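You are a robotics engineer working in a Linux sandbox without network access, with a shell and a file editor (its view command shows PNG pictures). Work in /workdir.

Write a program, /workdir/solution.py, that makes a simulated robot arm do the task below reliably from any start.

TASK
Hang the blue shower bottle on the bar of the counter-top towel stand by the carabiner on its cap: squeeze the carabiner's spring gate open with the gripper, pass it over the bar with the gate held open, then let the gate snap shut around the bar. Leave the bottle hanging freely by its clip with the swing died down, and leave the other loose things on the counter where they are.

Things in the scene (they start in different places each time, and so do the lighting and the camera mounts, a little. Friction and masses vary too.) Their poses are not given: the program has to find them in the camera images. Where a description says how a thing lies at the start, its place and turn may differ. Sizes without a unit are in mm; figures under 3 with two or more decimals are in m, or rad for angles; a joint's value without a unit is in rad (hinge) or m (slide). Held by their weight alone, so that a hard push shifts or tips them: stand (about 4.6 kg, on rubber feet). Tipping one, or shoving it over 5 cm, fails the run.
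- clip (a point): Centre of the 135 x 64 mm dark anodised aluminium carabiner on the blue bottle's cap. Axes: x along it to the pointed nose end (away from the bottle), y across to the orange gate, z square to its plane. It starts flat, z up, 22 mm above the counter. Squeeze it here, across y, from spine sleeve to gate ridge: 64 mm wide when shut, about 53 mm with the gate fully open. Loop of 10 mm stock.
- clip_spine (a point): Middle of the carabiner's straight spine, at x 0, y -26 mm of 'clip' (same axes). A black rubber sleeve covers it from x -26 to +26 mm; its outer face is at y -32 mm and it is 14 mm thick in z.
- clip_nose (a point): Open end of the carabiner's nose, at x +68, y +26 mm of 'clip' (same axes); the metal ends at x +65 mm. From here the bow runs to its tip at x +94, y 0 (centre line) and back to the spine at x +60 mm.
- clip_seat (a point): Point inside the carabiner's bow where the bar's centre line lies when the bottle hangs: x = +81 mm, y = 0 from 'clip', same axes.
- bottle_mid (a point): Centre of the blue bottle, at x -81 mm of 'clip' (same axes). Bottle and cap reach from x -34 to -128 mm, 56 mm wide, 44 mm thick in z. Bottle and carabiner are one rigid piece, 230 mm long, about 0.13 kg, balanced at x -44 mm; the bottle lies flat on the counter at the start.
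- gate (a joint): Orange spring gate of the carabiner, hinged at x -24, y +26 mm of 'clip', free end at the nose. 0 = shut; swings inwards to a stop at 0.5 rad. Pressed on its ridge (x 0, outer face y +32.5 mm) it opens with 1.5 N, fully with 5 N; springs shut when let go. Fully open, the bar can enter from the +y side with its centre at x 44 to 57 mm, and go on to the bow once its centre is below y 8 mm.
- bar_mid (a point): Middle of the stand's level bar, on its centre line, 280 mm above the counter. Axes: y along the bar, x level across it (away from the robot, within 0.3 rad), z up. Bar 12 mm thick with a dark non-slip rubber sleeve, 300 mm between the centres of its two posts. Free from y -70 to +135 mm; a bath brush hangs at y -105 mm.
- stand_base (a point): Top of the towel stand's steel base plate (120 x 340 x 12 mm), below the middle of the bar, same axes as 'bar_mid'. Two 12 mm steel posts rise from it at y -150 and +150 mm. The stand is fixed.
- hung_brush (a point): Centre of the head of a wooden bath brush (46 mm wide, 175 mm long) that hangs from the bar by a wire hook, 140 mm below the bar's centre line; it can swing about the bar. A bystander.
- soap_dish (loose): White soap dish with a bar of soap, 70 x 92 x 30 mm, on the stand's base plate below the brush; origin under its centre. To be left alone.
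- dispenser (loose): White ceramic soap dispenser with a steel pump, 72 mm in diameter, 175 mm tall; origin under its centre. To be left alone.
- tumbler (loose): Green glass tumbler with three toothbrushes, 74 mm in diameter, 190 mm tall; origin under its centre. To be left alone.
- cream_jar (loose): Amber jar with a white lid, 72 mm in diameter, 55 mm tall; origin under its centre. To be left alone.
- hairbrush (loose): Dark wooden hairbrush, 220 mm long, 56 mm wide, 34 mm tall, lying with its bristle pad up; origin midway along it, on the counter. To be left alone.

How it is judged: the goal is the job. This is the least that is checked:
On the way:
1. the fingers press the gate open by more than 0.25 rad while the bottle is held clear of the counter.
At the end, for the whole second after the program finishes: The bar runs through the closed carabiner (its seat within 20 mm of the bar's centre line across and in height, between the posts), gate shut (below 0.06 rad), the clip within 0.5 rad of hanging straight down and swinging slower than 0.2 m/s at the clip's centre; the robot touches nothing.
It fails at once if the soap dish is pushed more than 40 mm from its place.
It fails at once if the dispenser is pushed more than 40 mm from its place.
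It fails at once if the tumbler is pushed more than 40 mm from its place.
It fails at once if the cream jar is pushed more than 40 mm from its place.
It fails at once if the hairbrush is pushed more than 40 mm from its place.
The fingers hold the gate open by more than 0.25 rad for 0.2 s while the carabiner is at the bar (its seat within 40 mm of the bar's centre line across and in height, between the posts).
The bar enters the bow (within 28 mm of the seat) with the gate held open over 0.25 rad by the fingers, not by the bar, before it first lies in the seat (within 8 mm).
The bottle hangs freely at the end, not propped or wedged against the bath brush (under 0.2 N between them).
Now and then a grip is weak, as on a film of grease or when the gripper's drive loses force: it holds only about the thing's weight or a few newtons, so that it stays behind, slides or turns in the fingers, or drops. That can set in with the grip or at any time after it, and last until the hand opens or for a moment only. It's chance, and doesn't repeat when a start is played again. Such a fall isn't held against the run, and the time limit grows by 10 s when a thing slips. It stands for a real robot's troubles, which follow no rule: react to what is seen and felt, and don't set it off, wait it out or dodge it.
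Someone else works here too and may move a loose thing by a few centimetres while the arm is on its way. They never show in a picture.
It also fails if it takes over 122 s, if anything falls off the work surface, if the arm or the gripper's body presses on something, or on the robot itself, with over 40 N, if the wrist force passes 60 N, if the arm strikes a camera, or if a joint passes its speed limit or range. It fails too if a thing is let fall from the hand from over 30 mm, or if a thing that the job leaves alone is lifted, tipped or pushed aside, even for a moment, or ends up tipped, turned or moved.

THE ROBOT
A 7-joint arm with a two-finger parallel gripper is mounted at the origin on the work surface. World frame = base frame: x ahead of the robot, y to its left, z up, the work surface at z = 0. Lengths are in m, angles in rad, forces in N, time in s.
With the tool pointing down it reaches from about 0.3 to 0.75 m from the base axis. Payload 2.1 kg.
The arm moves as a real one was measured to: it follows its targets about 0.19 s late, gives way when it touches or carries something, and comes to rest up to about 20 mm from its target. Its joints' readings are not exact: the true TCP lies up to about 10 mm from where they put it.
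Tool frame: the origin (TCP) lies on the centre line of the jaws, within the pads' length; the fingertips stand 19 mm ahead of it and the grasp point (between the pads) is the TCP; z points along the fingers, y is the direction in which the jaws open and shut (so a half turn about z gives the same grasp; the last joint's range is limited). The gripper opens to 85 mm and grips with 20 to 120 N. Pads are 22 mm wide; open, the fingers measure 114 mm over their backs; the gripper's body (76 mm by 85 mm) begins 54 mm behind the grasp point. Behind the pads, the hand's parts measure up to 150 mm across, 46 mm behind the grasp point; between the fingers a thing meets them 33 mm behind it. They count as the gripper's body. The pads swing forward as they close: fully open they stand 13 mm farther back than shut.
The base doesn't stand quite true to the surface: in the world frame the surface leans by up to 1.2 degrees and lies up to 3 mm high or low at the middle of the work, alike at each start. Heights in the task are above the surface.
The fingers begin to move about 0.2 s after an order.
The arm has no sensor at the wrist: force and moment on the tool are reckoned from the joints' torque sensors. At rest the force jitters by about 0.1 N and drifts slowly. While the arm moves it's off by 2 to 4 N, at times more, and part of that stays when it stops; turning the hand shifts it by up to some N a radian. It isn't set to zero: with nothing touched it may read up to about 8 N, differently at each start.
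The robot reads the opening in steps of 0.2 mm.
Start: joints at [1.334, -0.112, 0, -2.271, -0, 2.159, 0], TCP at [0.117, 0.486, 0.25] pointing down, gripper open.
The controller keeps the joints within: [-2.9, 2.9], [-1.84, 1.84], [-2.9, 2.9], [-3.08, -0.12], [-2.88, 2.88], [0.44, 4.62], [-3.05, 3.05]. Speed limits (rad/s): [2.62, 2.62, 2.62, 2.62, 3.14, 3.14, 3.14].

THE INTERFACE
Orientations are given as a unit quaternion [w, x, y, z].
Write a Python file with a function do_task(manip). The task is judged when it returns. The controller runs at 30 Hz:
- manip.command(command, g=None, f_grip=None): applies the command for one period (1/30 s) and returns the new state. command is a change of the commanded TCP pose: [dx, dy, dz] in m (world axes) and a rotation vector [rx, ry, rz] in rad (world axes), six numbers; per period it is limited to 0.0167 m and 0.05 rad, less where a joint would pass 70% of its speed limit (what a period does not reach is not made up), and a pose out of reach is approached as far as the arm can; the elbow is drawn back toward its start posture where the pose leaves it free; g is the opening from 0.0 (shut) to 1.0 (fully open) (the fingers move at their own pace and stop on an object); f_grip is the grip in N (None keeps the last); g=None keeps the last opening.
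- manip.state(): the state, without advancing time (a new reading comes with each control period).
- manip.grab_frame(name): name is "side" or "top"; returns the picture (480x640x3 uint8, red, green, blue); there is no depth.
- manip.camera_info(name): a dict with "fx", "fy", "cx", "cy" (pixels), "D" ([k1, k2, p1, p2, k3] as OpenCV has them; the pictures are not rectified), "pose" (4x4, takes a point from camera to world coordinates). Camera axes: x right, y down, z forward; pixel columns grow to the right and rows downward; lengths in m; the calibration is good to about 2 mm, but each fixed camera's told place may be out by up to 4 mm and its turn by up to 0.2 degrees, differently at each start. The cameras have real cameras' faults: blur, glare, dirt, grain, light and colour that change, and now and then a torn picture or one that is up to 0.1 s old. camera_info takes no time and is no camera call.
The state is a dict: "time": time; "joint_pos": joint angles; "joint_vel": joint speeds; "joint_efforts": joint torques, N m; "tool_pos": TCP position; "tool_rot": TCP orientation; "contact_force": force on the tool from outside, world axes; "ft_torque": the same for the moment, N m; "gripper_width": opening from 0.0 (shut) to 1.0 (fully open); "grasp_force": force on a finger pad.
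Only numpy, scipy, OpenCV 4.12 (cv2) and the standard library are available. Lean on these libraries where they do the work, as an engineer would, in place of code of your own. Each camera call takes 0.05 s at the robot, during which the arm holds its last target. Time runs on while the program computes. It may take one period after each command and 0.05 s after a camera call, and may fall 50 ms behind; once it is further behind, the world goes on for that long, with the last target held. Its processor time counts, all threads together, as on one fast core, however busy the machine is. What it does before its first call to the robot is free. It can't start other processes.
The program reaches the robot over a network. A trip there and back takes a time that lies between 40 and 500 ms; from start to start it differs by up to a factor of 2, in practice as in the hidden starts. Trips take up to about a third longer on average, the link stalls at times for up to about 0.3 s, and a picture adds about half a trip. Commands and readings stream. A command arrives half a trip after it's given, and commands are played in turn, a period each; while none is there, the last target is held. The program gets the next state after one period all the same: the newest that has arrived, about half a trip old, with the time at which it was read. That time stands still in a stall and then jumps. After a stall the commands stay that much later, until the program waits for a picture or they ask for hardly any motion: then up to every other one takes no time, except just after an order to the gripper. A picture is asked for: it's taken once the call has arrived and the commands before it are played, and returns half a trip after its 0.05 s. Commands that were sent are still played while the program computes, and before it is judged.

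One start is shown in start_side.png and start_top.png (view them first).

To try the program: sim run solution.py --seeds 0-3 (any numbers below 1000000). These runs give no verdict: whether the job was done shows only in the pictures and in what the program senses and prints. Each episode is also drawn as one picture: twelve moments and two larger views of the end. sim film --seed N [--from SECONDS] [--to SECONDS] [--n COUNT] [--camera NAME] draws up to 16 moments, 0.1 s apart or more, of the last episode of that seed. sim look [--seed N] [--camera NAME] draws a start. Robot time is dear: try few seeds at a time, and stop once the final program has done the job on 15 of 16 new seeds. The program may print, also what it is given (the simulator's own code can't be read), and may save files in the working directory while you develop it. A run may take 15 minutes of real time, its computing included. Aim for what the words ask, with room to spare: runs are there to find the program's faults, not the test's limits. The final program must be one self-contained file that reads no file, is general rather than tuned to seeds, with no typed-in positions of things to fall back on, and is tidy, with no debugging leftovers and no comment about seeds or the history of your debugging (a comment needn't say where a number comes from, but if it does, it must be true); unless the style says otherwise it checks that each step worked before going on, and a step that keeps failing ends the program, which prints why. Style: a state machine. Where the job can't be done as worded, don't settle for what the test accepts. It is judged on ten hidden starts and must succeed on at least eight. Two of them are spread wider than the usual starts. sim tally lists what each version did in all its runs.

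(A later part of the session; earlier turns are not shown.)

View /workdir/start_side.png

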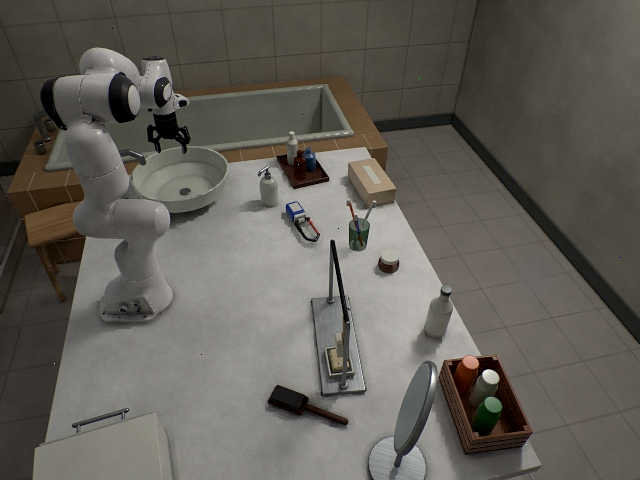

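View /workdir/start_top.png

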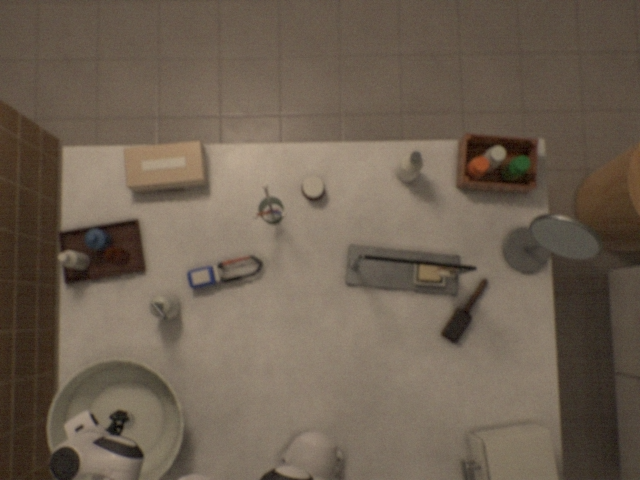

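```bash
cd /workdir && wc -l solution.py && sed -n 1,520p solution.py
```

```bash
cd /workdir && sed -n 520,1200p solution.py
```

View /workdir/pics/film_41_26.png

```text
1290 solution.py
"""Hang the shower bottle on the towel bar by its carabiner.

The hand squeezes the carabiner across spine and gate, which holds the gate open.  With the
carabiner about level it is lowered over the bar, turned about the bar until the bottle is
underneath, and let go.  Poses are found by fitting simple solid models to both pictures; the
hand is fitted too, so that errors of the cameras and of the joint readings cancel.

Lengths are in m, except in the solid models and the path of the bar, which are in mm.
"""
import itertools
from collections import Counter, deque
from dataclasses import dataclass

import cv2
import numpy as np
from scipy.ndimage import map_coordinates, uniform_filter1d
from scipy.optimize import least_squares
from scipy.spatial.transform import Rotation, Slerp

RATE = 30


# ---------------------------------------------------------------- poses

def pose(rot=np.eye(3), pos=(0, 0, 0)):
    T = np.eye(4)
    T[:3, :3], T[:3, 3] = rot, pos
    return T


def turn(rotvec):
    return Rotation.from_rotvec(rotvec).as_matrix()


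def motion(p):
    """Pose(s) from three shifts and a rotation vector."""
    p = np.asarray(p, float)
    T = np.tile(np.eye(4), (*p.shape[:-1], 1, 1))
    T[..., :3, :3], T[..., :3, 3] = turn(p[..., 3:]), p[..., :3]
    return T


def nudged(T, change):
    """T shifted, and turned about its own origin, in world axes."""
    return pose(turn(change[3:]) @ T[:3, :3], T[:3, 3] + change[:3])


def raised(T, height):
    return pose(pos=(0, 0, height)) @ T


def pose_error(goal, now):
    spin = Rotation.from_matrix(goal[..., :3, :3] @ np.swapaxes(now[..., :3, :3], -1, -2))
    return np.concatenate([goal[..., :3, 3] - now[..., :3, 3], spin.as_rotvec()], -1)


def apply(T, points):
    return np.asarray(points) @ np.swapaxes(T[..., :3, :3], -1, -2) + T[..., None, :3, 3]


def grid(*axes):
    return np.stack(np.meshgrid(*axes, indexing="ij"), -1).reshape(-1, len(axes)).astype(float)


inv = np.linalg.inv
norm = np.linalg.norm
FACE_DOWN = pose(turn([np.pi, 0, 0]))
HALF_TURN = pose(turn([0, 0, np.pi]))

# The counter's plane in the robot's frame, calibrated from pictures of the stand and the bottle.
COUNTER = pose(turn([-.010, .016, 0]), (0, 0, .008))


# ---------------------------------------------------------------- solid models
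# A part is (material, points, radius): the convex hull of the points, grown by the radius.

def box(x, y, z, radius=0):
    spans = [sorted({min(lo + radius, (lo + hi) / 2), max(hi - radius, (lo + hi) / 2)})
             for lo, hi in (x, y, z)]
    return grid(*spans) / 1000, radius / 1000


def rod(a, b, radius):
    return np.array([a, b]) / 1000, radius / 1000


def drum(radius, z0, z1):
    angle, z = grid(np.arange(12) * np.pi / 6, [z0, z1]).T
    return np.c_[radius * np.cos(angle), radius * np.sin(angle), z] / 1000, 0.0


def placed(T, parts):
    return [(name, apply(T, points), radius) for name, points, radius in parts]


BAR_HEIGHT = .280
CLIP_HEIGHT = .022
OPEN, SQUEEZED = .085, .053
NOSE_UP = np.array([[0, 1, 0], [0, 0, 1], [1, 0, 0.]])
STAND = [("rim", *box((-60, 60), (-170, 170), (2, 12))),
         ("plate", *box((-58, 58), (-168, 168), (12, 12))),
         ("far post", *rod((0, 150, 18), (0, 150, 276), 6)),
         ("bar", *rod((0, -140, 280), (0, 144, 280), 6)),
         ("near post", *rod((0, -150, 18), (0, -150, 276), 6))]
DISH = [("dish", *box((-42, 42), (-142, -38), (12, 44)))]
BRUSH = [("brush", *box((-22, 14), (-128, -82), (95, 180))),
         ("brush", *box((-8, 12), (-118, -92), (180, 270)))]


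def bottle_parts(gate=0.0):
    """The bottle and its carabiner in the clip's frame, with the gate at the given angle."""
    hinge, along = np.array([-24, 26, 0]), np.array([np.cos(gate), -np.sin(gate), 0])
    bow = [(26, -26, 0), (60, -26, 0), (80, -17, 0), (94, 0, 0), (68, 26, 0)]
    parts = [("loop", *rod(a, b, 5)) for a, b in zip(bow, bow[1:])]
    parts += [("loop", *box((-30, 26), (-32, -20), (-7, 7), 2)),
              ("loop", *rod((-30, 26, 0), hinge, 6)),
              ("gate", *rod(hinge + 10 * along, hinge + 40 * along, 4)),
              ("gate", *rod(hinge + 40 * along, hinge + 84 * along, 4)),
              ("cap", *box((-51, -34), (-25.5, 25.5), (-21, 21), 8)),
              ("body", *box((-129, -47.5), (-28, 28), (-22, 22), 13))]
    return parts + [("label", *box((-115, -64), (-19, 19), (z, z))) for z in (-22, 22)]


def hand_parts(width):
    """The gripper as the cameras see it, in the tool's frame."""
    half = width * 500
    lean = np.arcsin((half - 5.7) / 57.5)
    knuckle = -82.7 + 57.5 * np.cos(lean)
    crank = .58 - lean
    elbow = (30.6 + 31.7 * np.cos(crank), -88.7 + 31.7 * np.sin(crank))

    def link(corners, side, breadth, radius):
        points = [(x, side * y, z) for y, z in corners for x in (radius - breadth, breadth - radius)]
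        return "hand", np.array(points) / 1000, radius / 1000

    parts = [("wrist", *drum(44, -185, -156)), ("hand", *drum(37, -156, -109)),
             ("hand", *box((-14, 14), (-36, 36), (-112, -55), 8))]
    for side in (-1, 1):
        heel = (half + 25.5, knuckle - 6.5)
        parts += [link([(13, -83), (half + 7.5, knuckle)], side, 15, 6),
                  link([(30.6, -88.7), elbow], side, 7, 4.5),
                  link([elbow, heel], side, 14, 6),
                  link([heel, (half + 7.5, knuckle), (half + 8, knuckle + 14)], side, 8, 0),
                  link([(half + 2, knuckle + 9), (half + 2, knuckle + 42.5), (half + 7, knuckle + 42.5),
                        (half + 10, knuckle + 9)], side, 11, 2)]
    return parts


OPEN_FINGERTIPS = grid([-11, 11], [-45, 45], [6]) / 1000


# ---------------------------------------------------------------- arm model

HOME = np.array([1.334, -0.112, 0, -2.271, 0, 2.159, 0])
JOINT_LOW = np.array([-2.9, -1.84, -2.9, -3.08, -2.88, 0.44, -3.05])
JOINT_HIGH = np.array([2.9, 1.84, 2.9, -0.12, 2.88, 4.62, 3.05])
DRAWN_HOME = np.array([0, 1, 1, 1, 1, 1, 0])
LINK_OFFSETS = [pose(turn([quarters * np.pi / 2, 0, 0]), (a, 0, 0)) @ pose(pos=(0, 0, d))
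                for a, d, quarters in [(0, .333, 0), (0, 0, -1), (0, .316, 1), (.0825, 0, 1),
                                       (-.0825, .384, -1), (0, 0, 1), (.088, 0, 1)]]
TOOL = 7
TOOL_OFFSET = pose(pos=(0, 0, .2614))

# Rounded boxes around the links, by index of the link's frame.
ARM_SOLIDS = [(2, *box((-60, 60), (-60, 60), (-200, 0), 60)),
              (3, *box((-58, 58), (-58, 58), (-110, 115), 58)),
              (3, *box((-142, -22), (0, 180), (-60, 60), 60)),
              (4, *box((-55, 55), (-55, 75), (-280, -150), 55)),
              (4, *box((-38, 38), (45, 125), (-190, 0), 38)),
              (4, *box((-55, 55), (0, 130), (-55, 55), 55)),
              (5, *box((-52, 110), (-52, 52), (-48, 56), 48)),
              (5, *box((42, 134), (-55, 85), (-46, 46), 40)),
              (6, *box((-45, 45), (-45, 45), (45, 110), 30)),
              (6, *box((5, 80), (5, 80), (55, 110), 22))]


def hand_solids(width):
    half = width * 500
    return [(TOOL, *box((-38, 38), (-42.5, 42.5), (-160, -72), 20)),
            (TOOL, *box((-29, 29), (-42.5, 42.5), (-100, -54), 10)),
            (TOOL, *box((-20, 20), (-half - 36, half + 36), (-90, -24), 8)),
            (TOOL, *box((-13, 13), (-half - 15, half + 15), (-30, 17), 3))]


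def link_frames(q):
    """Frames of the seven links and of the tool, for a batch of joint vectors."""
    q = np.atleast_2d(q)
    spin = np.tile(np.eye(4), (*q.shape, 1, 1))
    spin[..., 0, 0] = spin[..., 1, 1] = np.cos(q)
    spin[..., 1, 0], spin[..., 0, 1] = np.sin(q), -np.sin(q)
    frames, T = [], np.eye(4)
    for i, offset in enumerate(LINK_OFFSETS):
        T = T @ offset @ spin[:, i]
        frames.append(T)
    return np.stack(frames + [T @ TOOL_OFFSET], 1)


def jacobian(frames):
    axes = frames[:, :TOOL, :3, 2]
    levers = frames[:, TOOL:, :3, 3] - frames[:, :TOOL, :3, 3]
    return np.concatenate([np.cross(axes, levers), axes], 2).transpose(0, 2, 1)


def solve_joints(goals, rounds=22):
    """The postures in which the controller comes to rest at the tool poses, and which are reached."""
    goals = np.asarray(goals)
    q = np.tile([0, .1, 0, -2.1, 0, 2.1, 0], (len(goals), 1))
    wrist = goals[:, :3, 3] - .26 * goals[:, :3, 2]
    q[:, 0] = np.arctan2(wrist[:, 1], wrist[:, 0])
    q[:, 4] = 1.5 * (goals[:, 1, 2] * np.cos(q[:, 0]) - goals[:, 0, 2] * np.sin(q[:, 0]))
    spin = link_frames(q)[:, TOOL, :3, :3].transpose(0, 2, 1) @ goals[:, :3, :3]
    q[:, 6] = np.arctan2(spin[:, 1, 0] - spin[:, 0, 1], spin[:, 0, 0] + spin[:, 1, 1])
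    for i in range(rounds):
        frames = link_frames(q)
        J, error = jacobian(frames), pose_error(goals, frames[:, TOOL])
        Jt = J.transpose(0, 2, 1)
        pull = ((HOME - q) * DRAWN_HOME * (.5 if i < rounds - 4 else 0))[..., None]
        step = (pull + Jt @ np.linalg.solve(J @ Jt + 1e-5 * np.eye(6), error[..., None] - J @ pull))[..., 0]
        q += step / np.maximum(1, np.abs(step).max(1, keepdims=True) / .4)
    q[:, 6] = (q[:, 6] + np.pi) % (2 * np.pi) - np.pi
    return q, norm(error, axis=1) < .003


# ---------------------------------------------------------------- pictures

class Camera:
    """A fixed camera, as a pinhole for its undistorted pictures."""

    BLUR = {"side": .7, "top": 1.4}

    def __init__(self, name, info):
        self.name, self.blur = name, self.BLUR[name]
        self.K = np.array([[info["fx"], 0, info["cx"]], [0, info["fy"], info["cy"]], [0, 0, 1]])
        self.maps = cv2.initUndistortRectifyMap(self.K, np.asarray(info["D"]), None, self.K,
                                                (640, 480), cv2.CV_32FC1)
        self.pose = np.array(info["pose"], float)
        self.backdrop = None

    @property
    def eye(self):
        return self.pose[:3, 3]

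    def project(self, points):
        local = (np.asarray(points) - self.eye) @ self.pose[:3, :3]
        return local[..., :2] / local[..., 2:] * self.K.diagonal()[:2] + self.K[:2, 2]

    def scale(self, point):
        return self.K[0, 0] / ((point - self.eye) @ self.pose[:3, 2])

    def window(self, parts, margin=12):
        uv = self.project(np.vstack([points for _, points, _ in parts]))
        lo = np.clip(uv.min(0) - margin, 0, (620, 460)).astype(int)
        return (*lo, *np.clip(uv.max(0) + margin, lo + 20, (640, 480)).astype(int))

    def cover(self, points, radius, window):
        """The share of each pixel of the window that one part covers."""
        u0, v0, u1, v1 = window
        cover = np.zeros((v1 - v0, u1 - u0), np.float32)
        hull = cv2.convexHull(np.float32(self.project(points) - (u0, v0)))[:, 0]
        r = np.float32(radius * self.scale(points.mean(0)))
        lo = np.maximum(hull.min(0) - r - 1, 0).astype(int)
        hi = np.minimum(hull.max(0) + r + 3, cover.shape[::-1]).astype(int)
        if (hi <= lo).any():
            return cover
        eu, ev = (np.roll(hull, -1, 0) - hull).T[:, :, None, None]
        du = np.arange(lo[0], hi[0], dtype=np.float32)[None, None, :] - hull[:, 0, None, None]
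        dv = np.arange(lo[1], hi[1], dtype=np.float32)[None, :, None] - hull[:, 1, None, None]
        along = np.clip((du * eu + dv * ev) / (eu ** 2 + ev ** 2 + 1e-9), 0, 1)
        distance = np.sqrt(((du - along * eu) ** 2 + (dv - along * ev) ** 2).min(0))
        if len(hull) > 2:
            distance[(eu * dv - ev * du > 0).all(0)] *= -1
        cover[lo[1]:hi[1], lo[0]:hi[0]] = np.clip(.5 + r - distance, 0, 1)
        return cover

    def paint(self, parts, window):
        """The share of each pixel that each material takes; later parts hide earlier ones."""
        layers, free = {}, 1.0
        for name, points, radius in reversed(parts):
            cover = self.cover(points, radius, window) * free
            layers[name] = layers.get(name, 0) + cover
            free = free - cover
        return {name: cv2.GaussianBlur(layers[name], (0, 0), self.blur) for name in sorted(layers)}

    def mask(self, parts, window=(0, 0, 640, 480), grow=0):
        u0, v0, u1, v1 = window
        mask = np.zeros((v1 - v0, u1 - u0), np.uint8)
        for _, points, radius in parts:
            hull = cv2.convexHull(np.int32(np.round(self.project(points) - (u0, v0))))
            cv2.fillConvexPoly(mask, hull, 1)
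            cv2.polylines(mask, [hull], True, 1, int(2 * (radius * self.scale(points.mean(0)) + grow)) + 1)
        return mask > 0

    def depth_sorted(self, parts):
        """Far parts first; a label is drawn right after the body, and only when it faces the camera."""
        ordered = sorted((part for part in parts if part[0] != "label"),
                         key=lambda part: -norm(part[1].mean(0) - self.eye))
        for label in (part for part in parts if part[0] == "label"):
            i = [part[0] for part in ordered].index("body")
            centre = label[1].mean(0)
            if (centre - ordered[i][1].mean(0)) @ (self.eye - centre) > 0:
                ordered.insert(i + 1, label)
        return ordered


BLUE, ORANGE, LIGHT = range(3)


class View:
    """One picture, white-balanced on the counter and split into blue, orange and lightness."""

    def __init__(self, camera, frame):
        self.camera = camera
        rgb = cv2.remap(frame, *camera.maps, cv2.INTER_CUBIC).astype(np.float32)
        u, v = camera.project(grid(np.linspace(.25, .75, 25), np.linspace(-.5, .5, 40), [0])).astype(int).T
        r, g, b = cv2.split(rgb / np.median(rgb[v.clip(0, 479), u.clip(0, 639)], axis=0).clip(1))
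        self.image = cv2.merge([(b - (r + g) / 2) / (b + .2), (r - g) / (r + .2),
                                np.log((r + g + b) / 3 + .5)])

    def on_plane(self, image, frame, xs, ys):
        """The image resampled on the x-y plane of the frame; columns follow xs, rows ys."""
        corners = self.camera.project(apply(frame, grid(xs[[0, -1]], ys[[0, -1]], [0])))
        H = cv2.getPerspectiveTransform(np.float32(corners), np.float32(grid([0, len(xs) - 1], [0, len(ys) - 1])))
        return cv2.warpPerspective(image, H, (len(xs), len(ys)), borderMode=cv2.BORDER_REPLICATE)


def detail(image, sigma=4):
    return image - cv2.GaussianBlur(image, (0, 0), sigma)


class Match:
    """Compares a model with one picture.  Each material's colour is fitted, so the light is free."""

    def __init__(self, view, parts, hidden=(), gains=(25, 20, 6), backdrop=False):
        self.camera, self.gains = view.camera, np.float32(gains)
        self.window = u0, v0, u1, v1 = self.camera.window(parts)
        self.used = self.camera.mask(parts, self.window, 6) & ~self.camera.mask(hidden, self.window, 1)
        self.image = view.image[v0:v1, u0:u1]
        self.behind = self.camera.backdrop[v0:v1, u0:u1] if backdrop else np.zeros_like(self.image)
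        self.misfit = self.total = (self.sampled(self.image) ** 2).sum()

    def sampled(self, image):
        return detail(image)[self.used] * self.gains

    def residual(self, parts):
        layers = list(self.camera.paint(parts, self.window).values())
        seen = self.sampled(self.image - self.behind * (1 - sum(layers))[..., None])
        A = np.stack([detail(layer)[self.used] for layer in layers], 1).astype(float)
        error = seen - A @ np.linalg.solve(A.T @ A + .05 * np.eye(len(layers)), A.T @ seen)
        self.misfit = (error ** 2).sum()
        return error[:, self.gains > 0].ravel()


def explained(matches):
    """The share of the pictures' detail that the last compared model accounts for."""
    return sum(m.total - m.misfit for m in matches) / (sum(m.total for m in matches) + 100)


def fit(residual, spread, rounds=8):
    """Robust least squares, with a zero-mean prior of the given spread on each parameter."""
    spread = np.asarray(spread, float)

    def cost(z):
        r = residual(z * spread)
        return np.r_[r / (1 + (r / 2) ** 2) ** .25, 3 * z]

    def slope(z):
        here = cost(z)
        return np.stack([(cost(z + step) - here) / .02 for step in .02 * np.eye(len(z))], 1)

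    best = least_squares(cost, np.zeros(len(spread)), slope, max_nfev=rounds, ftol=2e-3).x * spread
    residual(best)
    return best


def bottle_scores(views, poses, hidden=(), gate=0.0):
    """How well each clip pose explains the blue body, orange gate and dark loop, per view."""
    def line(a, b, n):
        return np.linspace(a, b, n) / 1000

    rim = np.vstack([line((-121, y, z), (-56, y, z), 5) for y in (-23, 23) for z in (-8, 16)]
                    + [line((x, -12, 14), (x, 12, 14), 2) for x in (-122, -55)])
    orange = (np.outer(np.linspace(15, 80, 6), [np.cos(gate), -np.sin(gate), 0]) + (-24, 26, 0)) / 1000
    dark = np.vstack([line((-20, -26, 0), (60, -26, 0), 5), line((80, -17, 0), (94, 0, 0), 2),
                      line((82, 12, 0), (70, 24, 0), 2)])
    scores = []
    for view in views:
        image = detail(cv2.GaussianBlur(view.image, (0, 0), .8), 6).clip(-.3, .3)
        image[view.camera.mask(hidden)] = 0
        score = 0
        for points, channel, weight in ((rim, BLUE, 2), (orange, ORANGE, 1), (dark, LIGHT, -.7)):
            rows_columns = view.camera.project(apply(poses, points)).T[::-1]
            score = score + weight * map_coordinates(image[..., channel], rows_columns, order=1).mean(0)
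        scores.append(score)
    return np.array(scores)


# ---------------------------------------------------------------- finding things

def spot_stand(top):
    """The stand's pose from the top picture, in which the bar is the one long dark line."""
    xs, ys = np.arange(.15, .85, .003), np.arange(-.75, .75, .003)
    light = cv2.GaussianBlur(top.image[..., LIGHT], (0, 0), .8)
    best, stand = .03, None
    for yaw in np.arange(-.6, .6, .015):
        frame = COUNTER @ pose(turn([0, 0, yaw]))
        flat = top.on_plane(light, frame @ pose(pos=(0, 0, BAR_HEIGHT)), xs, ys)
        ridge = (np.minimum(np.roll(flat, 4, 1), np.roll(flat, -4, 1)) - flat).clip(0, .15)
        _, score, _, (i, j) = cv2.minMaxLoc(cv2.blur(ridge, (1, 97)))
        if score > best:
            best, stand = score, frame @ pose(pos=(xs[i], ys[j], 0))
    if stand is None:
        return None
    slid = [stand @ pose(pos=(0, dy, 0)) for dy in np.arange(-.04, .041, .004)]
    match = Match(top, placed(slid[0], STAND) + placed(slid[-1], STAND), gains=(0, 0, 12))
    return min(slid, key=lambda T: norm(match.residual(placed(T, STAND))))


def pivot(camera, angles):
    """The motion of the world that looks to the camera as if it had panned and tilted."""
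    return camera.pose @ pose(turn([*angles, 0])) @ inv(camera.pose)


def fit_stand(views, stand):
    """Refines the stand's pose, and trims the side camera's aim to agree with the top one there."""
    side = views[0].camera
    matches = [Match(view, placed(stand, STAND), placed(stand, DISH + BRUSH), (0, 0, 12)) for view in views]

    def model(p):
        return stand @ motion([p[0], p[1], 0, p[2], p[3], p[4]])

    def residual(p):
        return np.r_[matches[0].residual(placed(pivot(side, p[5:]) @ model(p), STAND)),
                     matches[1].residual(placed(model(p), STAND))]

    p = fit(residual, [.01, .01, .002, .002, .03, .0006, .001], 10)
    side.pose = inv(pivot(side, p[5:])) @ side.pose
    return model(p), explained(matches[1:])


def spot_bottle(views, hidden, rolls=(0,)):
    """The likeliest pose of the bottle anywhere on the counter, rolled by one of the given angles."""
    top = views[-1]
    xs, ys = np.arange(.1, .9, .004), np.arange(-.7, .7, .004)
    blue = top.on_plane(detail(top.image[..., BLUE], 6).clip(.04) - .04, raised(COUNTER, .03), xs, ys)
    blue = cv2.GaussianBlur(blue, (0, 0), 8)
    cells = np.argwhere(blue == cv2.dilate(blue, np.ones((15, 15))))
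    blobs = [pose(pos=(xs[i], ys[j], 0)) for j, i in cells[np.argsort(-blue[tuple(cells.T)])[:3]]]
    steps = np.arange(-4, 5) * .004
    about_body = motion(grid(steps, steps, [0], [0], [0], np.arange(0, 2 * np.pi, .07)))
    rests = [motion([.089, 0, CLIP_HEIGHT + .01 * abs(np.sin(roll)), roll, 0, 0]) for roll in rolls]
    poses = np.concatenate([COUNTER @ blob @ about_body @ rest for blob in blobs for rest in rests])
    return poses[bottle_scores(views, poses, hidden).sum(0).argmax()]


def spot_bottle_near(views, clip, hidden):
    """The likeliest pose of the bottle within a few centimetres of where it lay."""
    for reach, count, swing in ((.06, 27, .54), (.008, 9, .08)):
        steps = np.linspace(-reach, reach, count)
        poses = clip @ motion(grid(steps, steps, [0], [0], [0], np.linspace(-swing, swing, 13)))
        clip = poses[bottle_scores(views, poses, hidden).sum(0).argmax()]
    return clip


def fit_lying(views, clip, hidden, flat=True):
    """Refines the pose of the lying bottle; also returns how well it is seen.

    Unless it is known to lie flat, it may be propped up a little, as on the stand's plate.
    """
    matches = [Match(view, placed(clip, bottle_parts()), hidden) for view in views]
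    free, spread = ([0, 1, 5], [.01, .01, .1]) if flat else (range(6), [.01, .01, .004, .04, .04, .1])

    def model(p):
        return nudged(clip, p @ np.eye(6)[free])

    def residual(p):
        parts = placed(model(p), bottle_parts())
        return np.concatenate([m.residual(m.camera.depth_sorted(parts)) for m in matches])

    return model(fit(residual, spread)), explained(matches)


def align_side_camera(side, clip, hidden):
    """Trims the side camera's aim so that it sees the bottle where the top camera does."""
    camera = side.camera
    steps = np.arange(-.012, .0121, .001)
    moves = np.array([pivot(camera, angles) for angles in grid(steps, steps)])
    camera.pose = inv(moves[bottle_scores([side], moves @ clip, hidden)[0].argmax()]) @ camera.pose
    parts = camera.depth_sorted(placed(clip, bottle_parts()))
    match = Match(side, parts, hidden)
    angles = fit(lambda p: match.residual(placed(pivot(camera, p), parts)), [.005, .005])
    camera.pose = inv(pivot(camera, angles)) @ camera.pose


def fit_hand(views, tool, width, hidden, spread):
    """How far the hand is seen from where it was thought to be."""
    parts = placed(tool, hand_parts(width))
    matches = [Match(view, parts[1:], hidden, (0, 0, 8), backdrop=True) for view in views]

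    def residual(shift):
        moved = placed(pose(pos=shift), parts)
        return np.concatenate([m.residual(m.camera.depth_sorted(moved)) for m in matches])

    return fit(residual, spread, 12)


def fit_held(views, tool, width, grip, hidden):
    """Fits the hand with the bottle in it: the hand's shift, the grip, and how well each view sees it.

    The grip is the clip's pose in the tool's frame.  Between the pads the clip can only slide
    in its x-z plane and turn about its y axis.
    """
    gate = np.interp(width, [SQUEEZED, .064], [.5, 0])
    hand = hand_parts(width)
    shift = fit_hand(views, tool, width, hidden + placed(tool @ grip, bottle_parts(gate)), [.008] * 3)
    tool = pose(pos=shift) @ tool
    turns = motion(grid([0], [0], [0], [0], np.arange(-1.6, 1.61, .05), [0]))
    slides = motion(grid(np.arange(-.08, .021, .004), [0], np.arange(-.02, .021, .004), [0], [0], [0]))
    grips = (grip @ turns[:, None] @ slides).reshape(-1, 4, 4)
    grip = grips[bottle_scores(views, tool @ grips, hidden, gate).sum(0).argmax()]
```

```text

    def model(p):
        return placed(pose(pos=p[:3]) @ tool, hand + placed(grip @ motion(p[3:]), bottle_parts(gate)))

    matches = [Match(view, model(np.zeros(9))[1:], hidden, backdrop=True) for view in views]

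    def residual(p):
        parts = model(p)
        return np.concatenate([m.residual(m.camera.depth_sorted(parts)) for m in matches])

    p = fit(residual, [.005, .005, .005, .008, .0015, .008, .04, .1, .05])
    grip = grip @ motion(p[3:])
    scores = bottle_scores(views, (pose(pos=p[:3]) @ tool @ grip)[None], hidden, gate)[:, 0]
    return shift + p[:3], grip, scores


def fit_hanging(side, stand, face, hidden):
    """The pose of the bottle if it hangs from the bar with this face to +y, and how well it is seen."""
    def model(p):
        swung = motion(np.asarray(p) @ np.eye(6)[[1, 3, 4, 5]] + (0, 0, BAR_HEIGHT, 0, 0, 0))
        return stand @ swung @ pose(NOSE_UP) @ face @ pose(pos=(-.08, 0, 0))

    options = grid(np.arange(-.07, .11, .005), np.linspace(-.2, .2, 5), np.linspace(-.3, .3, 13), [-.3, 0, .3])
    start = options[bottle_scores([side], model(options), hidden)[0].argmax()]
    match = Match(side, placed(model(start), bottle_parts()), hidden, backdrop=True)
    clip = model(start + fit(lambda p: match.residual(side.camera.depth_sorted(
        placed(model(start + p), bottle_parts()))), [.01, .1, .1, .2]))
    return clip, bottle_scores([side], clip[None], hidden)[0, 0]


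def find_uprights(views, hidden):
    """Where the two tall loose things stand: the dispenser and the tumbler."""
    side, top = views
    xs, ys = np.arange(.2, .85, .004), np.arange(-.6, .7, .004)

    def at(view, image, *offset):
        return view.on_plane(np.ascontiguousarray(image), COUNTER @ pose(pos=offset), xs, ys)

    def soft(image, sigma):
        return cv2.GaussianBlur(image, (0, 0), sigma)

    def outline(view, *curves):
        """For each curve, how well the picture's edges follow it."""
        gu, gv = (cv2.Sobel(soft(view.image[..., LIGHT], .8), -1, *d) / 8 for d in ((1, 0), (0, 1)))
        field = cv2.merge([gu ** 2 - gv ** 2, 2 * gu * gv]) / (gu ** 2 + gv ** 2 + .006 ** 2)[..., None]
        field[view.camera.mask(hidden, grow=2)] = 0
        for curve in curves:
            du, dv = np.diff(view.camera.project(curve + (xs.mean(), ys.mean(), 0)), axis=0).T
            yield np.mean([at(view, field, *point) @ np.float32([np.cos(angle), np.sin(angle)])
                           for point, angle in zip((curve[1:] + curve[:-1]) / 2, 2 * np.arctan2(du, -dv))], 0)

    def arc(start, end, count, z):
        angles = np.linspace(start, end, count)
        return np.c_[.034 * np.cos(angles), .034 * np.sin(angles), np.full(count, z)]

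    flanks = [np.linspace((x, 0, .015), (x, 0, .1), 7) for x in (-.035, .035)]
    left, right, foot = outline(side, *flanks, arc(-2.9, -.25, 7, .004))
    ring, = outline(top, arc(0, 2 * np.pi, 17, .02))
    round_thing = 3 * (left + right) + 6 * foot + 4 * ring

    side_light, top_light = (view.image[..., LIGHT] for view in views)
    side_grain = soft(np.abs(detail(soft(side_light, .8), 2)) * ~side.camera.mask(hidden, grow=3), 2)
    top_grain = soft(np.abs(detail(top_light, 3)) * ~top.camera.mask(hidden, grow=3), 3)
    dark_pump = (at(top, -detail(top_light, 5), 0, 0, .145) / .06).clip(-1, 1)
    dark_neck = ((at(side, side_light, 0, -.03, .1) - at(side, soft(side_light, 1), 0, 0, .14)) / .2).clip(-1, 1)
    dispenser = (4 * dark_pump + 3 * dark_neck + 3.5 * (50 * at(top, top_grain, 0, 0, .13)).clip(0, 1)
                 - 100 * at(side, side_grain, 0, -.03, .05))
    green = at(side, soft(-detail(side.image[..., ORANGE], 20), 3), 0, 0, .05).clip(-.1, .1)
    dark_glass = at(side, soft(-detail(side_light, 25), 3), 0, 0, .05).clip(0, .2)
    tumbler = 40 * green + 15 * dark_glass
    places = []
    for cue in (dispenser, tumbler):
        i, j = cv2.minMaxLoc(soft(round_thing + cue, .8))[3]
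        places.append((xs[i], ys[j], 0))
        round_thing[np.hypot(xs - xs[i], ys[:, None] - ys[j]) < .07] = -10
    return apply(COUNTER, places)


# ---------------------------------------------------------------- planning

GRIP_POINT = .001

# Where the bar's centre crosses the clip's plane (x, y), step by step.
STAGE, ENTRY, MOUTH, THROAT, BOW, SEAT = (112, 68), (44, 57), (45, 15), (57, 5), (66, -1), (76, 0)


def nominal_grip(tilt, turned, face_down, width=SQUEEZED):
    """The clip's pose in the tool's frame; a positive tilt leans the hand over the bottle.

    The pads swing forward as they squeeze, which tips the clip's nose down a little.
    """
    tilt, depth = (tilt + .07, .003) if width == SQUEEZED else (tilt, -.002)
    tool = pose(turn([0, -tilt, 0])) @ FACE_DOWN @ (HALF_TURN if turned else np.eye(4)) @ pose(pos=(0, 0, -depth))
    pads = pose(pos=(GRIP_POINT, min(0, width / 2 - .032), 0))
    return inv(pads @ (FACE_DOWN if face_down else np.eye(4)) @ tool)


@dataclass
class Hanging:
    """One way to hang the clip.

    Place is along the bar.  Swing is the turn about the bar away from hanging straight, and twist
    the turn about the clip's length, both at release; they take the hand past the post, on the
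    robot's side of the bar (+1) or the far side (-1).  Where the gate faces up, so that the clip
    is threaded from below, a lean about its y axis keeps the hand off the bar meanwhile.
    """
    side: int
    place: float
    twist: float
    swing: float
    lean: float
    face_down: bool

    THREADING_SWING = 1.4

    def clip(self, stand, bar, lowered=0.0):
        """The clip's pose with the bar at `bar`, from threading (lowered 0) to release (1)."""
        threading = [self.THREADING_SWING, .35 if self.lean else max(self.twist, .5), self.lean]
        swing, twist, lean = (1 - lowered) * np.array(threading) + lowered * np.array([self.swing, self.twist, 0])
        rot = turn([0, self.side * swing, 0]) @ turn([0, 0, self.side * twist]) @ NOSE_UP @ turn([0, -lean, 0])
        if self.face_down:
            rot = rot @ FACE_DOWN[:3, :3]
        return stand @ pose(rot, (0, self.place, BAR_HEIGHT) - rot @ [*bar, 0] / 1000)

    def key_poses(self, stand):
        return [self.clip(stand, *step) for step in
                ((STAGE, 0), (ENTRY, 0), (MOUTH, 0), (BOW, .4), (BOW, .7), (SEAT, 1))]


def backed_off(tool, distance=.07):
    return tool @ pose(pos=(0, 0, -distance))


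class Obstacles:
    """The surroundings as spheres.  Room is the clearance as a share of what is wanted there."""

    def __init__(self, stand, uprights):
        def chain(T, a, b, count, radius, wanted):
            return np.c_[apply(T, np.linspace(a, b, count)), np.tile([radius, wanted], (count, 1))]

        rows = [chain(stand, (0, -.15, BAR_HEIGHT), (0, .15, BAR_HEIGHT), 21, .007, .018),
                chain(stand, (0, -.105, .115), (0, -.105, .26), 5, .025, .025),
                chain(stand, (0, -.11, .01), (0, -.07, .01), 2, .04, .015)]
        rows += [chain(stand, (0, y, .04), (0, y, .265), 13, .007, .022) for y in (-.15, .15)]
        for foot in uprights:
            rows += [chain(pose(pos=foot), (0, 0, .04), (0, 0, .145), 4, .042, .045)]
        self.spheres = np.float32(np.vstack(rows))
        self.column = np.float32(chain(np.eye(4), (0, 0, .05), (0, 0, .4), 6, .085, .03))

    @staticmethod
    def gap(frames, points, radius, spheres):
        local = np.float32(spheres[:, :3] - frames[:, None, :3, 3]) @ np.float32(frames[:, :3, :3])
        outside = local - local.clip(np.float32(points.min(0)), np.float32(points.max(0)))
        distance = np.sqrt(np.einsum("nmi,nmi->nm", outside, outside))
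        return ((distance - radius - spheres[:, 3]) / spheres[:, 4]).min(1)

    def room(self, q, width, grips=()):
        """The least room of arm, hand and held bottle in each posture, joint ranges included."""
        frames = link_frames(q)
        rooms = [np.minimum(q - JOINT_LOW, JOINT_HIGH - q).min(1) / .15 - .3]
        for link, points, radius in ARM_SOLIDS + hand_solids(width):
            spheres = np.vstack([self.spheres, self.column]) if link > 4 else self.spheres
            rooms.append(self.gap(frames[:, link], points, radius + .005 * (link < TOOL), spheres))
            if link < TOOL:
                rooms.append((apply(frames[:, link], points)[..., 2].min(1) - radius - .11) / .04)
        body = box((-129, -34), (-28, 28), (-22, 22), 10)
        rooms += [self.gap(frames[:, TOOL] @ grip, *body, self.spheres) for grip in grips]
        return np.min(rooms, 0)

    def room_at(self, tools, width, grips=()):
        q, reached = solve_joints(tools)
        return np.where(reached, self.room(q, width, grips), -5), q


def plan_hanging(stand, obstacles, grip, face_down, sides=(1, -1)):
    """The best way to hang the clip with this grip, its room, and its merit."""
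    options = [Hanging(side, *p, face_down) for side in sides for p in
               itertools.product((-.02, .01), (.2, .35, .5, .65), (.15, .3, .45),
                                 (0,) if (side > 0) != face_down else (.15, .4))]
    tools = np.array([option.key_poses(stand) for option in options]) @ inv(grip)
    held, q = obstacles.room_at(tools.reshape(-1, 4, 4), SQUEEZED, [grip])
    q = q.reshape(len(options), -1, 7)
    room = np.min([held.reshape(len(options), -1).min(1), obstacles.room(q[:, -1], OPEN),
                   obstacles.room_at(backed_off(tools[:, -1]), OPEN)[0]], 0)
    room[np.abs(np.diff(q[..., 6])).max(1) > 2] = -5
    merit = [min(r, .9) + .1 * min(r, 1.5) - .5 * o.swing - .4 * o.twist - .05 * (o.lean > 0) - .2 * o.lean
             for r, o in zip(room, options)]
    best = int(np.argmax(merit))
    return options[best], room[best], merit[best], q[best, 0]


def plan_grasp(clip, stand, obstacles):
    """The lean and the half turn of the hand that leave most room at the grasp and at the bar."""
    face_down = clip[2, 2] < 0
    plans = []
    for tilt in (0, .15, -.2, .3, -.4):
        for turned in (False, True):
            tool = clip @ inv(nominal_grip(tilt, turned, face_down, OPEN))
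            rooms, q = obstacles.room_at([raised(tool, h) for h in (0, .06, .12)], OPEN)
            if plans and rooms.min() < max(plans)[0]:
                continue
            _, room, merit, q_stage = plan_hanging(stand, obstacles, nominal_grip(tilt, turned, face_down), face_down)
            wrist_travel = abs(q[0, 6]) + abs(q[0, 6] - q_stage[6])
            merit += min(rooms.min(), room, .9) - min(room, .9) - .02 * wrist_travel - .15 * abs(tilt)
            plans.append((merit, min(rooms.min(), room), tilt, turned))
        if max(plans)[0] > .5:
            break
    return max(plans)[1:]


def plan_transit(start, goal, obstacles, width, grips):
    """Tool poses from start to goal: back, up, across in joint space and down, as low as is clear."""
    if norm(pose_error(goal, start) * [1, 1, 0, .3, .3, .3]) < .06:
        return [goal]
    best_room, best = -np.inf, None
    for back, height in itertools.product((0, .06, .12), (.33, .38, .44, .5)):
        clear = backed_off(start, back)
        corners = [start, clear, *(raised(T, max(0, height - T[2, 3])) for T in (clear, goal)), goal]
        away, up, _, down = ([nudged(a, s * pose_error(b, a)) for s in np.linspace(0, 1, 6)]
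                             for a, b in zip(corners, corners[1:]))
        q, reached = solve_joints(away + up + down)
        q[:12, 6], q[:11:-1, 6] = np.unwrap(q[:12, 6]), np.unwrap(q[:11:-1, 6])
        across = np.linspace(q[11], q[12], 30)
        room = obstacles.room(np.vstack([q[2:-2], across]), width, grips).min() - 3 * (not reached.all())
        if room > best_room + .1:
            best_room, best = room, away + up + list(link_frames(across)[:, TOOL]) + down
        if room > 1.2:
            break
    return best


def plan_laying_down(picked_at, clip, grip):
    """Tool poses that set a drooping bottle's foot on the counter and tip it flat where it lay."""
    droop = max(0, np.arcsin((picked_at @ grip)[2, 0]))
    pads = inv(grip)[0, 3]
    length = .128 + pads
    return [pose(pos=clip[:3, 0] * (pads + length * (np.cos(angle) - 1)))
            @ raised(picked_at, length * np.sin(angle) + CLIP_HEIGHT * (np.cos(angle) - 1) + .01)
            for angle in np.linspace(droop, 0, 8)]


def plan_tipping(clip, stand, obstacles):
    """The room and the tool poses to tip the bottle off its narrow side with the shut fingers."""
    plans = []
    for sign, yaw in itertools.product((1, -1), np.arange(4) * np.pi / 2):
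        along, towards = clip[:3, 0], sign * np.cross(COUNTER[:3, 2], clip[:3, 0])
        rot = np.c_[along, np.cross(COUNTER[:3, 2], along), COUNTER[:3, 2]]
        shoulder = pose(rot, clip[:3, 3] - .055 * along + (0, 0, .035)) @ motion([0, 0, 0, 0, 0, yaw]) @ FACE_DOWN
        path = [pose(pos=across * towards + (0, 0, up)) @ shoulder
                for across, up in ((-.05, .06), (-.05, 0), (.005, 0), (.005, .06))]
        fallen = nudged(clip, np.r_[.05 * towards - (0, 0, .01), -sign * np.pi / 2 * along])
        plans.append((obstacles.room_at(path, 0)[0].min(), sign, fallen, path))
    best = [max((plan for plan in plans if plan[1] == sign), key=lambda plan: plan[0]) for sign in (1, -1)]
    rooms = [min(room, plan_grasp(fallen, stand, obstacles)[0]) for room, _, fallen, _ in best]
    choice = np.argmax([min(room, .8) + .1 * fallen[2, 2] for room, (_, _, fallen, _) in zip(rooms, best)])
    return best[choice][0], best[choice][3]


# ---------------------------------------------------------------- moving

class Trouble(Exception):
    """A step did not work."""


class Arm:
    """Streams tool poses, given in the cameras' frame, and makes up for the arm's friction."""

    CONTACT = 4.5

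    def __init__(self, manip):
        self.manip, self.state = manip, manip.state()
        self.sent = self.goal = link_frames(HOME)[0, TOOL]
        self.history = deque([self.sent] * 2 * RATE, 2 * RATE)
        self.forces = deque([self.state["contact_force"]] * 5, 5)
        self.trips = []
        self.shift = np.zeros(3)      # where the hand is seen, less where its joints put it
        self.bias = np.zeros(6)       # what is added to the goal so that the hand gets there
        self.rest_force = np.zeros(3)

    @property
    def reading(self):
        rot = Rotation.from_quat(self.state["tool_rot"], scalar_first=True)
        return pose(rot.as_matrix(), self.state["tool_pos"])

    @property
    def tool(self):
        return pose(pos=self.shift) @ self.reading

    @property
    def width(self):
        return self.state["gripper_width"] * OPEN

    @property
    def push(self):
        return np.mean(self.forces, 0) - self.rest_force

    @property
    def lag(self):
        """Periods from giving a command to reading its effect."""
        return int(RATE * (min(np.median(self.trips), .8) + .22))

    def link_parts(self):
        frames = link_frames(self.state["joint_pos"])[0]
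        return [("arm", apply(frames[link], points) + self.shift, radius) for link, points, radius in ARM_SOLIDS]
< truncated lines 305-347 >
... += .1 * error

    def hold(self, seconds, **options):
        for _ in range(int(seconds * RATE)):
            self.step(self.goal, **options)

    def glide(self, poses, speed, spin=.5, trim=True, check=lambda: None):
        """Moves smoothly through the poses.  Each period, check may raise Trouble or return True to stop."""
        poses = np.array([self.goal, *poses])
        legs = pose_error(poses[1:], poses[:-1])
        spans = np.maximum(norm(legs[:, :3], axis=1) / speed, norm(legs[:, 3:], axis=1) / spin)
        times = np.r_[0, np.cumsum(spans * RATE + 1e-6)]
        ramp = int(np.clip(60 * speed, 7, 15)) | 1
        ticks = np.arange(-ramp // 2, times[-1] + ramp // 2 + 1).clip(0, times[-1])
        rots = Slerp(times, Rotation.from_matrix(poses[:, :3, :3]))(ticks).as_matrix()
        places = np.stack([np.interp(ticks, times, axis) for axis in poses[:, :3, 3].T], 1)
        rots, places = (uniform_filter1d(x, ramp, 0, mode="nearest") for x in (rots, places))
        for rot, place in zip(Rotation.from_matrix(rots).as_matrix(), places):
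            self.step(pose(rot, place), trim)
            if check():
                return

    def settle(self, tolerance, patience, check=lambda: None):
        """Waits for the hand to come to rest at the goal; returns how far off it stays."""
        for tick in range(self.lag + int(patience * RATE)):
            self.step(self.goal, trim=tick >= self.lag // 2)
            check()
            distance = norm(pose_error(self.goal, self.tool) * [1, 1, 1, .08, .08, .08])
            speed = norm(jacobian(link_frames(self.state["joint_pos"]))[0, :3] @ self.state["joint_vel"])
            if tick >= self.lag and distance < tolerance and speed < .006:
                break
        return distance

    def catch_up(self):
        """Waits until the readings show the effect of all commands given so far."""
        self.hold(self.lag / RATE + .1)

    def move_fingers(self, opening, grip_force=None):
        self.hold(self.lag / RATE + .4, opening=opening, grip_force=grip_force)
        for _ in range(10):
            before = self.width, self.state["time"]
            self.hold(.2)
            if abs(self.width - before[0]) < .0005 and self.state["time"] > before[1] + .1:
                return


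# ---------------------------------------------------------------- the job

HOVER = .11
FIRM_GRIP, LIGHT_GRIP = 60, 20
GATE_HELD_OPEN = (.045, .0565)
EMPTY_HAND = .006
MAX_FAILURES = 4
LAST_LOOK_TIME = 116


class Job:
    """The state machine.  Each state is a method that returns the next state, or None when done.

    A state that finds its step has not worked raises Trouble, which leads to its recovery state.
    """

    def __init__(self, manip):
        self.cameras = [Camera(name, manip.camera_info(name)) for name in ("side", "top")]
        self.arm = Arm(manip)
        self.stand = self.obstacles = None
        self.clip = None                    # the clip's pose where the bottle lies or last lay
        self.tilt = self.turned = None      # how the hand takes it
        self.grip = None                    # the clip's pose in the tool's frame
        self.hanging = None
        self.felt_shift = None              # the hand's shift as found by touching the counter

    def run(self):
        recovery = {self.survey: self.survey, self.search: self.park, self.park: self.search,
                    self.approach: self.park, self.sight: self.search,
                    self.straddle: self.rise, self.feel_counter: self.rise, self.tip_over: self.park,
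                    self.grasp: self.rise, self.rise: self.search,
                    self.carry: self.check_hold, self.aim: self.check_hold, self.line_up: self.back_out,
                    self.thread: self.back_out, self.confirm: self.back_out, self.back_out: self.confirm,
                    self.check_hold: self.put_down, self.put_down: self.put_down,
                    self.lower: self.lower, self.release: self.release, self.watch: self.search}
        failures = Counter()
        state = self.survey
        while state:
            try:
                state = state()
            except Trouble as trouble:
                failures[state] += 1
                print(f"{self.arm.state['time']:.1f} s, {state.__name__}: {trouble}")
                if failures[state] >= MAX_FAILURES:
                    print(f"Giving up: {state.__name__} keeps failing.")
                    return
                self.arm.catch_up()
                state = recovery[state]

    # Helpers

    def look(self):
        """Both views, side first.  The side picture is taken last, to match the latest reading."""
        self.arm.hold(.2)
        return [self.arm.picture(camera) for camera in self.cameras[::-1]][::-1]

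    def stand_parts(self):
        return placed(self.stand, STAND[2:] + BRUSH)

    def all_that_hides(self):
        return self.stand_parts() + self.arm.link_parts() + placed(self.arm.tool, hand_parts(self.arm.width))

    @property
    def face_down(self):
        return self.clip[2, 2] < 0

    def grasp_pose(self):
        return self.clip @ inv(nominal_grip(self.tilt, self.turned, self.face_down, OPEN))

    def tool_at(self, bar, lowered=0.0):
        return self.hanging.clip(self.stand, bar, lowered) @ inv(self.grip)

    def bar_in_clip(self, grip):
        """Where the bar crosses the clip's plane, in mm."""
        bar = inv(self.arm.tool @ grip) @ self.stand @ pose(pos=(0, 0, BAR_HEIGHT))
        return 1000 * (bar[:2, 3] - bar[:2, 1] * bar[2, 3] / bar[2, 1])

    def gate_held_open(self):
        return GATE_HELD_OPEN[0] < self.arm.width < GATE_HELD_OPEN[1]

    def hand_empty(self):
        return self.arm.width < EMPTY_HAND

    def check_force(self, limit=12):
        if norm(self.arm.push) > limit:
            raise Trouble(f"the hand met {norm(self.arm.push):.0f} N")

    def check_grip(self, force_limit=12):
        if not self.gate_held_open():
            raise Trouble(f"the fingers are {self.arm.width * 1000:.0f} mm apart, not holding the gate open")
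        self.check_force(force_limit)

    def travel(self, goal, grips=(), check=None):
        self.arm.zero_force()
        self.arm.bias[:3] = self.arm.bias[:3].clip(-.005, .005)
        path = plan_transit(self.arm.goal, goal, self.obstacles, SQUEEZED if grips else OPEN, grips)
        self.arm.glide(path, .3, 1.1, False, check or (lambda: self.check_force(22)))
        self.arm.catch_up()

    def see_grip(self, droop_only=False):
        """Looks at the bottle in the hand and returns the grip, or None if it is not seen.

        With both views the hand's place is corrected too.  Under a downward hand, only the side
        camera sees the bottle, and only if it droops.
        """
        arm = self.arm
        views = [arm.picture(self.cameras[0])] if droop_only else self.look()
        shift, grip, scores = fit_held(views, arm.tool, arm.width, self.grip,
                                       self.stand_parts() + arm.link_parts()[:-2])
        if scores.mean() < .22:
            return None
        if not droop_only:
            arm.add_shift(shift)
        return grip

    def has_slipped(self, grip):
        moved = pose_error(inv(nominal_grip(self.tilt, self.turned, self.face_down)) @ grip, np.eye(4))
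        return abs(moved[0]) > .016 or abs(moved[2]) > .016 or abs(moved[4]) > .25

    # States: finding and taking the bottle

    def survey(self):
        """Finds the stand, the bottle and the tall things, and brings the two cameras to agree."""
        views = side, top = self.look()
        self.stand = spot_stand(top)
        if self.stand is None:
            raise Trouble("the stand is not seen")
        self.clip, seen = fit_lying([top], spot_bottle([top], self.stand_parts()), self.stand_parts())
        if seen < .6:
            raise Trouble("the bottle is not seen")
        align_side_camera(side, self.clip, self.stand_parts())
        self.stand, seen = fit_stand(views, self.stand)
        if seen < .4:
            raise Trouble("the stand is not seen clearly")
        bottle = placed(self.clip, bottle_parts())
        self.obstacles = Obstacles(self.stand, find_uprights(views, self.stand_parts() + bottle))
        for view in views:
            view.camera.backdrop = np.where(view.camera.mask(bottle, grow=4)[..., None],
                                            cv2.blur(view.image, (61, 61)), view.image)
        return self.approach

    def approach(self):
        room, self.tilt, self.turned = plan_grasp(self.clip, self.stand, self.obstacles)
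        if room < 0:
            raise Trouble("there is no room to take the bottle and hang it")
        self.travel(raised(self.grasp_pose(), HOVER))
        return self.sight

    def sight(self):
        """Finds the bottle afresh from just above it, as it may have been moved, and the hand too."""
        views, arm = self.look(), self.arm
        if self.felt_shift is not None:
            arm.add_shift(self.felt_shift - arm.shift)
        hidden = self.all_that_hides()
        clip, seen = fit_lying(views, spot_bottle_near(views, self.clip, hidden), hidden)
        if seen < .4:
            raise Trouble("the bottle is no longer where it lay")
        before, self.clip = self.grasp_pose(), clip
        rooms, _ = self.obstacles.room_at([before, self.grasp_pose()], OPEN)
        if rooms[1] < min(.5, rooms[0] - .2):
            return self.approach
        arm.add_shift(fit_hand(views[:1], arm.tool, arm.width, self.stand_parts() + placed(clip, bottle_parts()),
                               [.015, .015, .0003]))
        return self.straddle

    def straddle(self):
        """Lowers the open fingers either side of the clip."""
        arm, goal = self.arm, self.grasp_pose()
        arm.zero_force()
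        arm.glide([raised(goal, .08), raised(goal, .03)], .1, check=self.check_force)
        arm.settle(.003, 1.2, self.check_force)
        arm.zero_force()
        arm.glide([goal], .04, check=self.check_force)
        return self.feel_counter if self.felt_shift is None else self.grasp

    def feel_counter(self):
        """Touches the counter: the side camera cannot tell where along its line of sight the hand is."""
        arm = self.arm
        arm.glide([raised(arm.goal, -.04)], .018, trim=False, check=lambda: arm.push[2] > arm.CONTACT)
        arm.catch_up()
        height = apply(inv(COUNTER) @ arm.tool, OPEN_FINGERTIPS)[:, 2].min()
        if arm.push[2] < 2.5 or abs(height) > .016:
            raise Trouble(f"the fingers stopped {height * 1000:.0f} mm above the counter")
        sight_line = arm.tool[:3, 3] - self.cameras[0].eye
        arm.add_shift(-height * sight_line / sight_line[2])
        self.felt_shift = arm.shift
        goal = self.grasp_pose()
        arm.glide([raised(arm.goal, goal[2, 3] - arm.goal[2, 3]), goal], .06, trim=False)
        return self.grasp

    def grasp(self):
        arm = self.arm
        if arm.settle(.002, 2, lambda: self.check_force(25)) > .007:
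            raise Trouble("the fingers did not get to the carabiner's middle")
        arm.zero_force()
        arm.move_fingers(0.0, FIRM_GRIP)
        self.check_grip(25)
        self.grip = nominal_grip(self.tilt, self.turned, self.face_down)
        self.hanging = plan_hanging(self.stand, self.obstacles, self.grip, self.face_down)[0]
        return self.carry

    # States: hanging it

    def carry(self):
        self.travel(self.tool_at(STAGE), [self.grip], lambda: self.check_grip(22))
        return self.aim

    def aim(self):
        """Measures where the clip is beside the bar, and plans the hanging for the grip as it is."""
        grip = self.see_grip()
        if grip is None:
            raise Trouble("the bottle is not seen in the hand")
        hanging, room, *_ = plan_hanging(self.stand, self.obstacles, grip, self.face_down, [self.hanging.side])
        self.grip = grip
        if self.has_slipped(grip) or room < 0:
            print("The bottle sits badly in the fingers; taking it anew.")
            return self.put_down
        self.hanging = hanging
        return self.line_up

    def line_up(self):
        self.arm.zero_force()
        self.arm.glide([self.tool_at(STAGE), self.tool_at(ENTRY)], .05, check=self.check_grip)
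        if self.arm.settle(.002, 2, self.check_grip) > .006:
            raise Trouble("the open gate did not line up with the bar")
        return self.thread

    def thread(self):
        """Passes the open gate over the bar.  Once the bar is in the bow, the gate may do as it likes."""
        def check():
            if self.bar_in_clip(self.grip)[0] < THROAT[0]:
                self.check_grip()
            self.check_force()

        self.arm.zero_force()
        self.arm.glide([self.tool_at(bar) for bar in (MOUTH, THROAT, BOW)], .025, check=check)
        self.arm.settle(.003, .5, check)
        return self.confirm

    def confirm(self):
        grip = None if self.hand_empty() else self.see_grip()
        if self.hand_empty():
            return self.release
        if grip is None:
            raise Trouble("the bottle is not seen in the hand")
        x, y = self.bar_in_clip(grip)
        if not (50 < x < 90 and abs(y) < 20):
            raise Trouble(f"the bar is at ({x:.0f}, {y:.0f}) mm, not in the bow")
        if not self.has_slipped(grip):
            self.grip = grip
        return self.lower

    def lower(self):
        """Turns the clip about the bar until the bottle is underneath, and brings the bar to its seat."""
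        arm = self.arm

        def check():
            self.check_force(15)
            return self.hand_empty()

        steps = np.linspace(0, 1, 12)
        poses = np.array([self.tool_at(BOW, s) for s in steps])
        done = norm(pose_error(poses, arm.goal)[:, 3:], axis=1).argmin()
        arm.zero_force()
        arm.glide([*poses[done:], self.tool_at(SEAT, 1)], .02, .25, check=check)
        if not self.hand_empty():
            arm.settle(.002, .8, check)
        return self.release

    def release(self):
        arm = self.arm
        arm.move_fingers(1.0)
        if arm.width < OPEN - .005:
            raise Trouble("the fingers did not open")
        arm.zero_force()
        arm.glide([backed_off(arm.goal)], .04, check=self.check_force)
        arm.catch_up()
        return self.watch

    def watch(self):
        """Checks that the bottle hangs from the bar, and waits until it is still."""
        arm, feet = self.arm, []
        face = FACE_DOWN if self.face_down else np.eye(4)
        deadline = min(arm.state["time"] + 25, LAST_LOOK_TIME)
        for pause in itertools.cycle((.1, .25, .4)):
            clip, score = fit_hanging(arm.picture(self.cameras[0]), self.stand, face, self.stand_parts())
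            if score < .15:
                raise Trouble("the bottle is not seen hanging from the bar")
            feet.append(self.cameras[0].project(apply(clip, [(-.1, 0, 0)])[0]))
```

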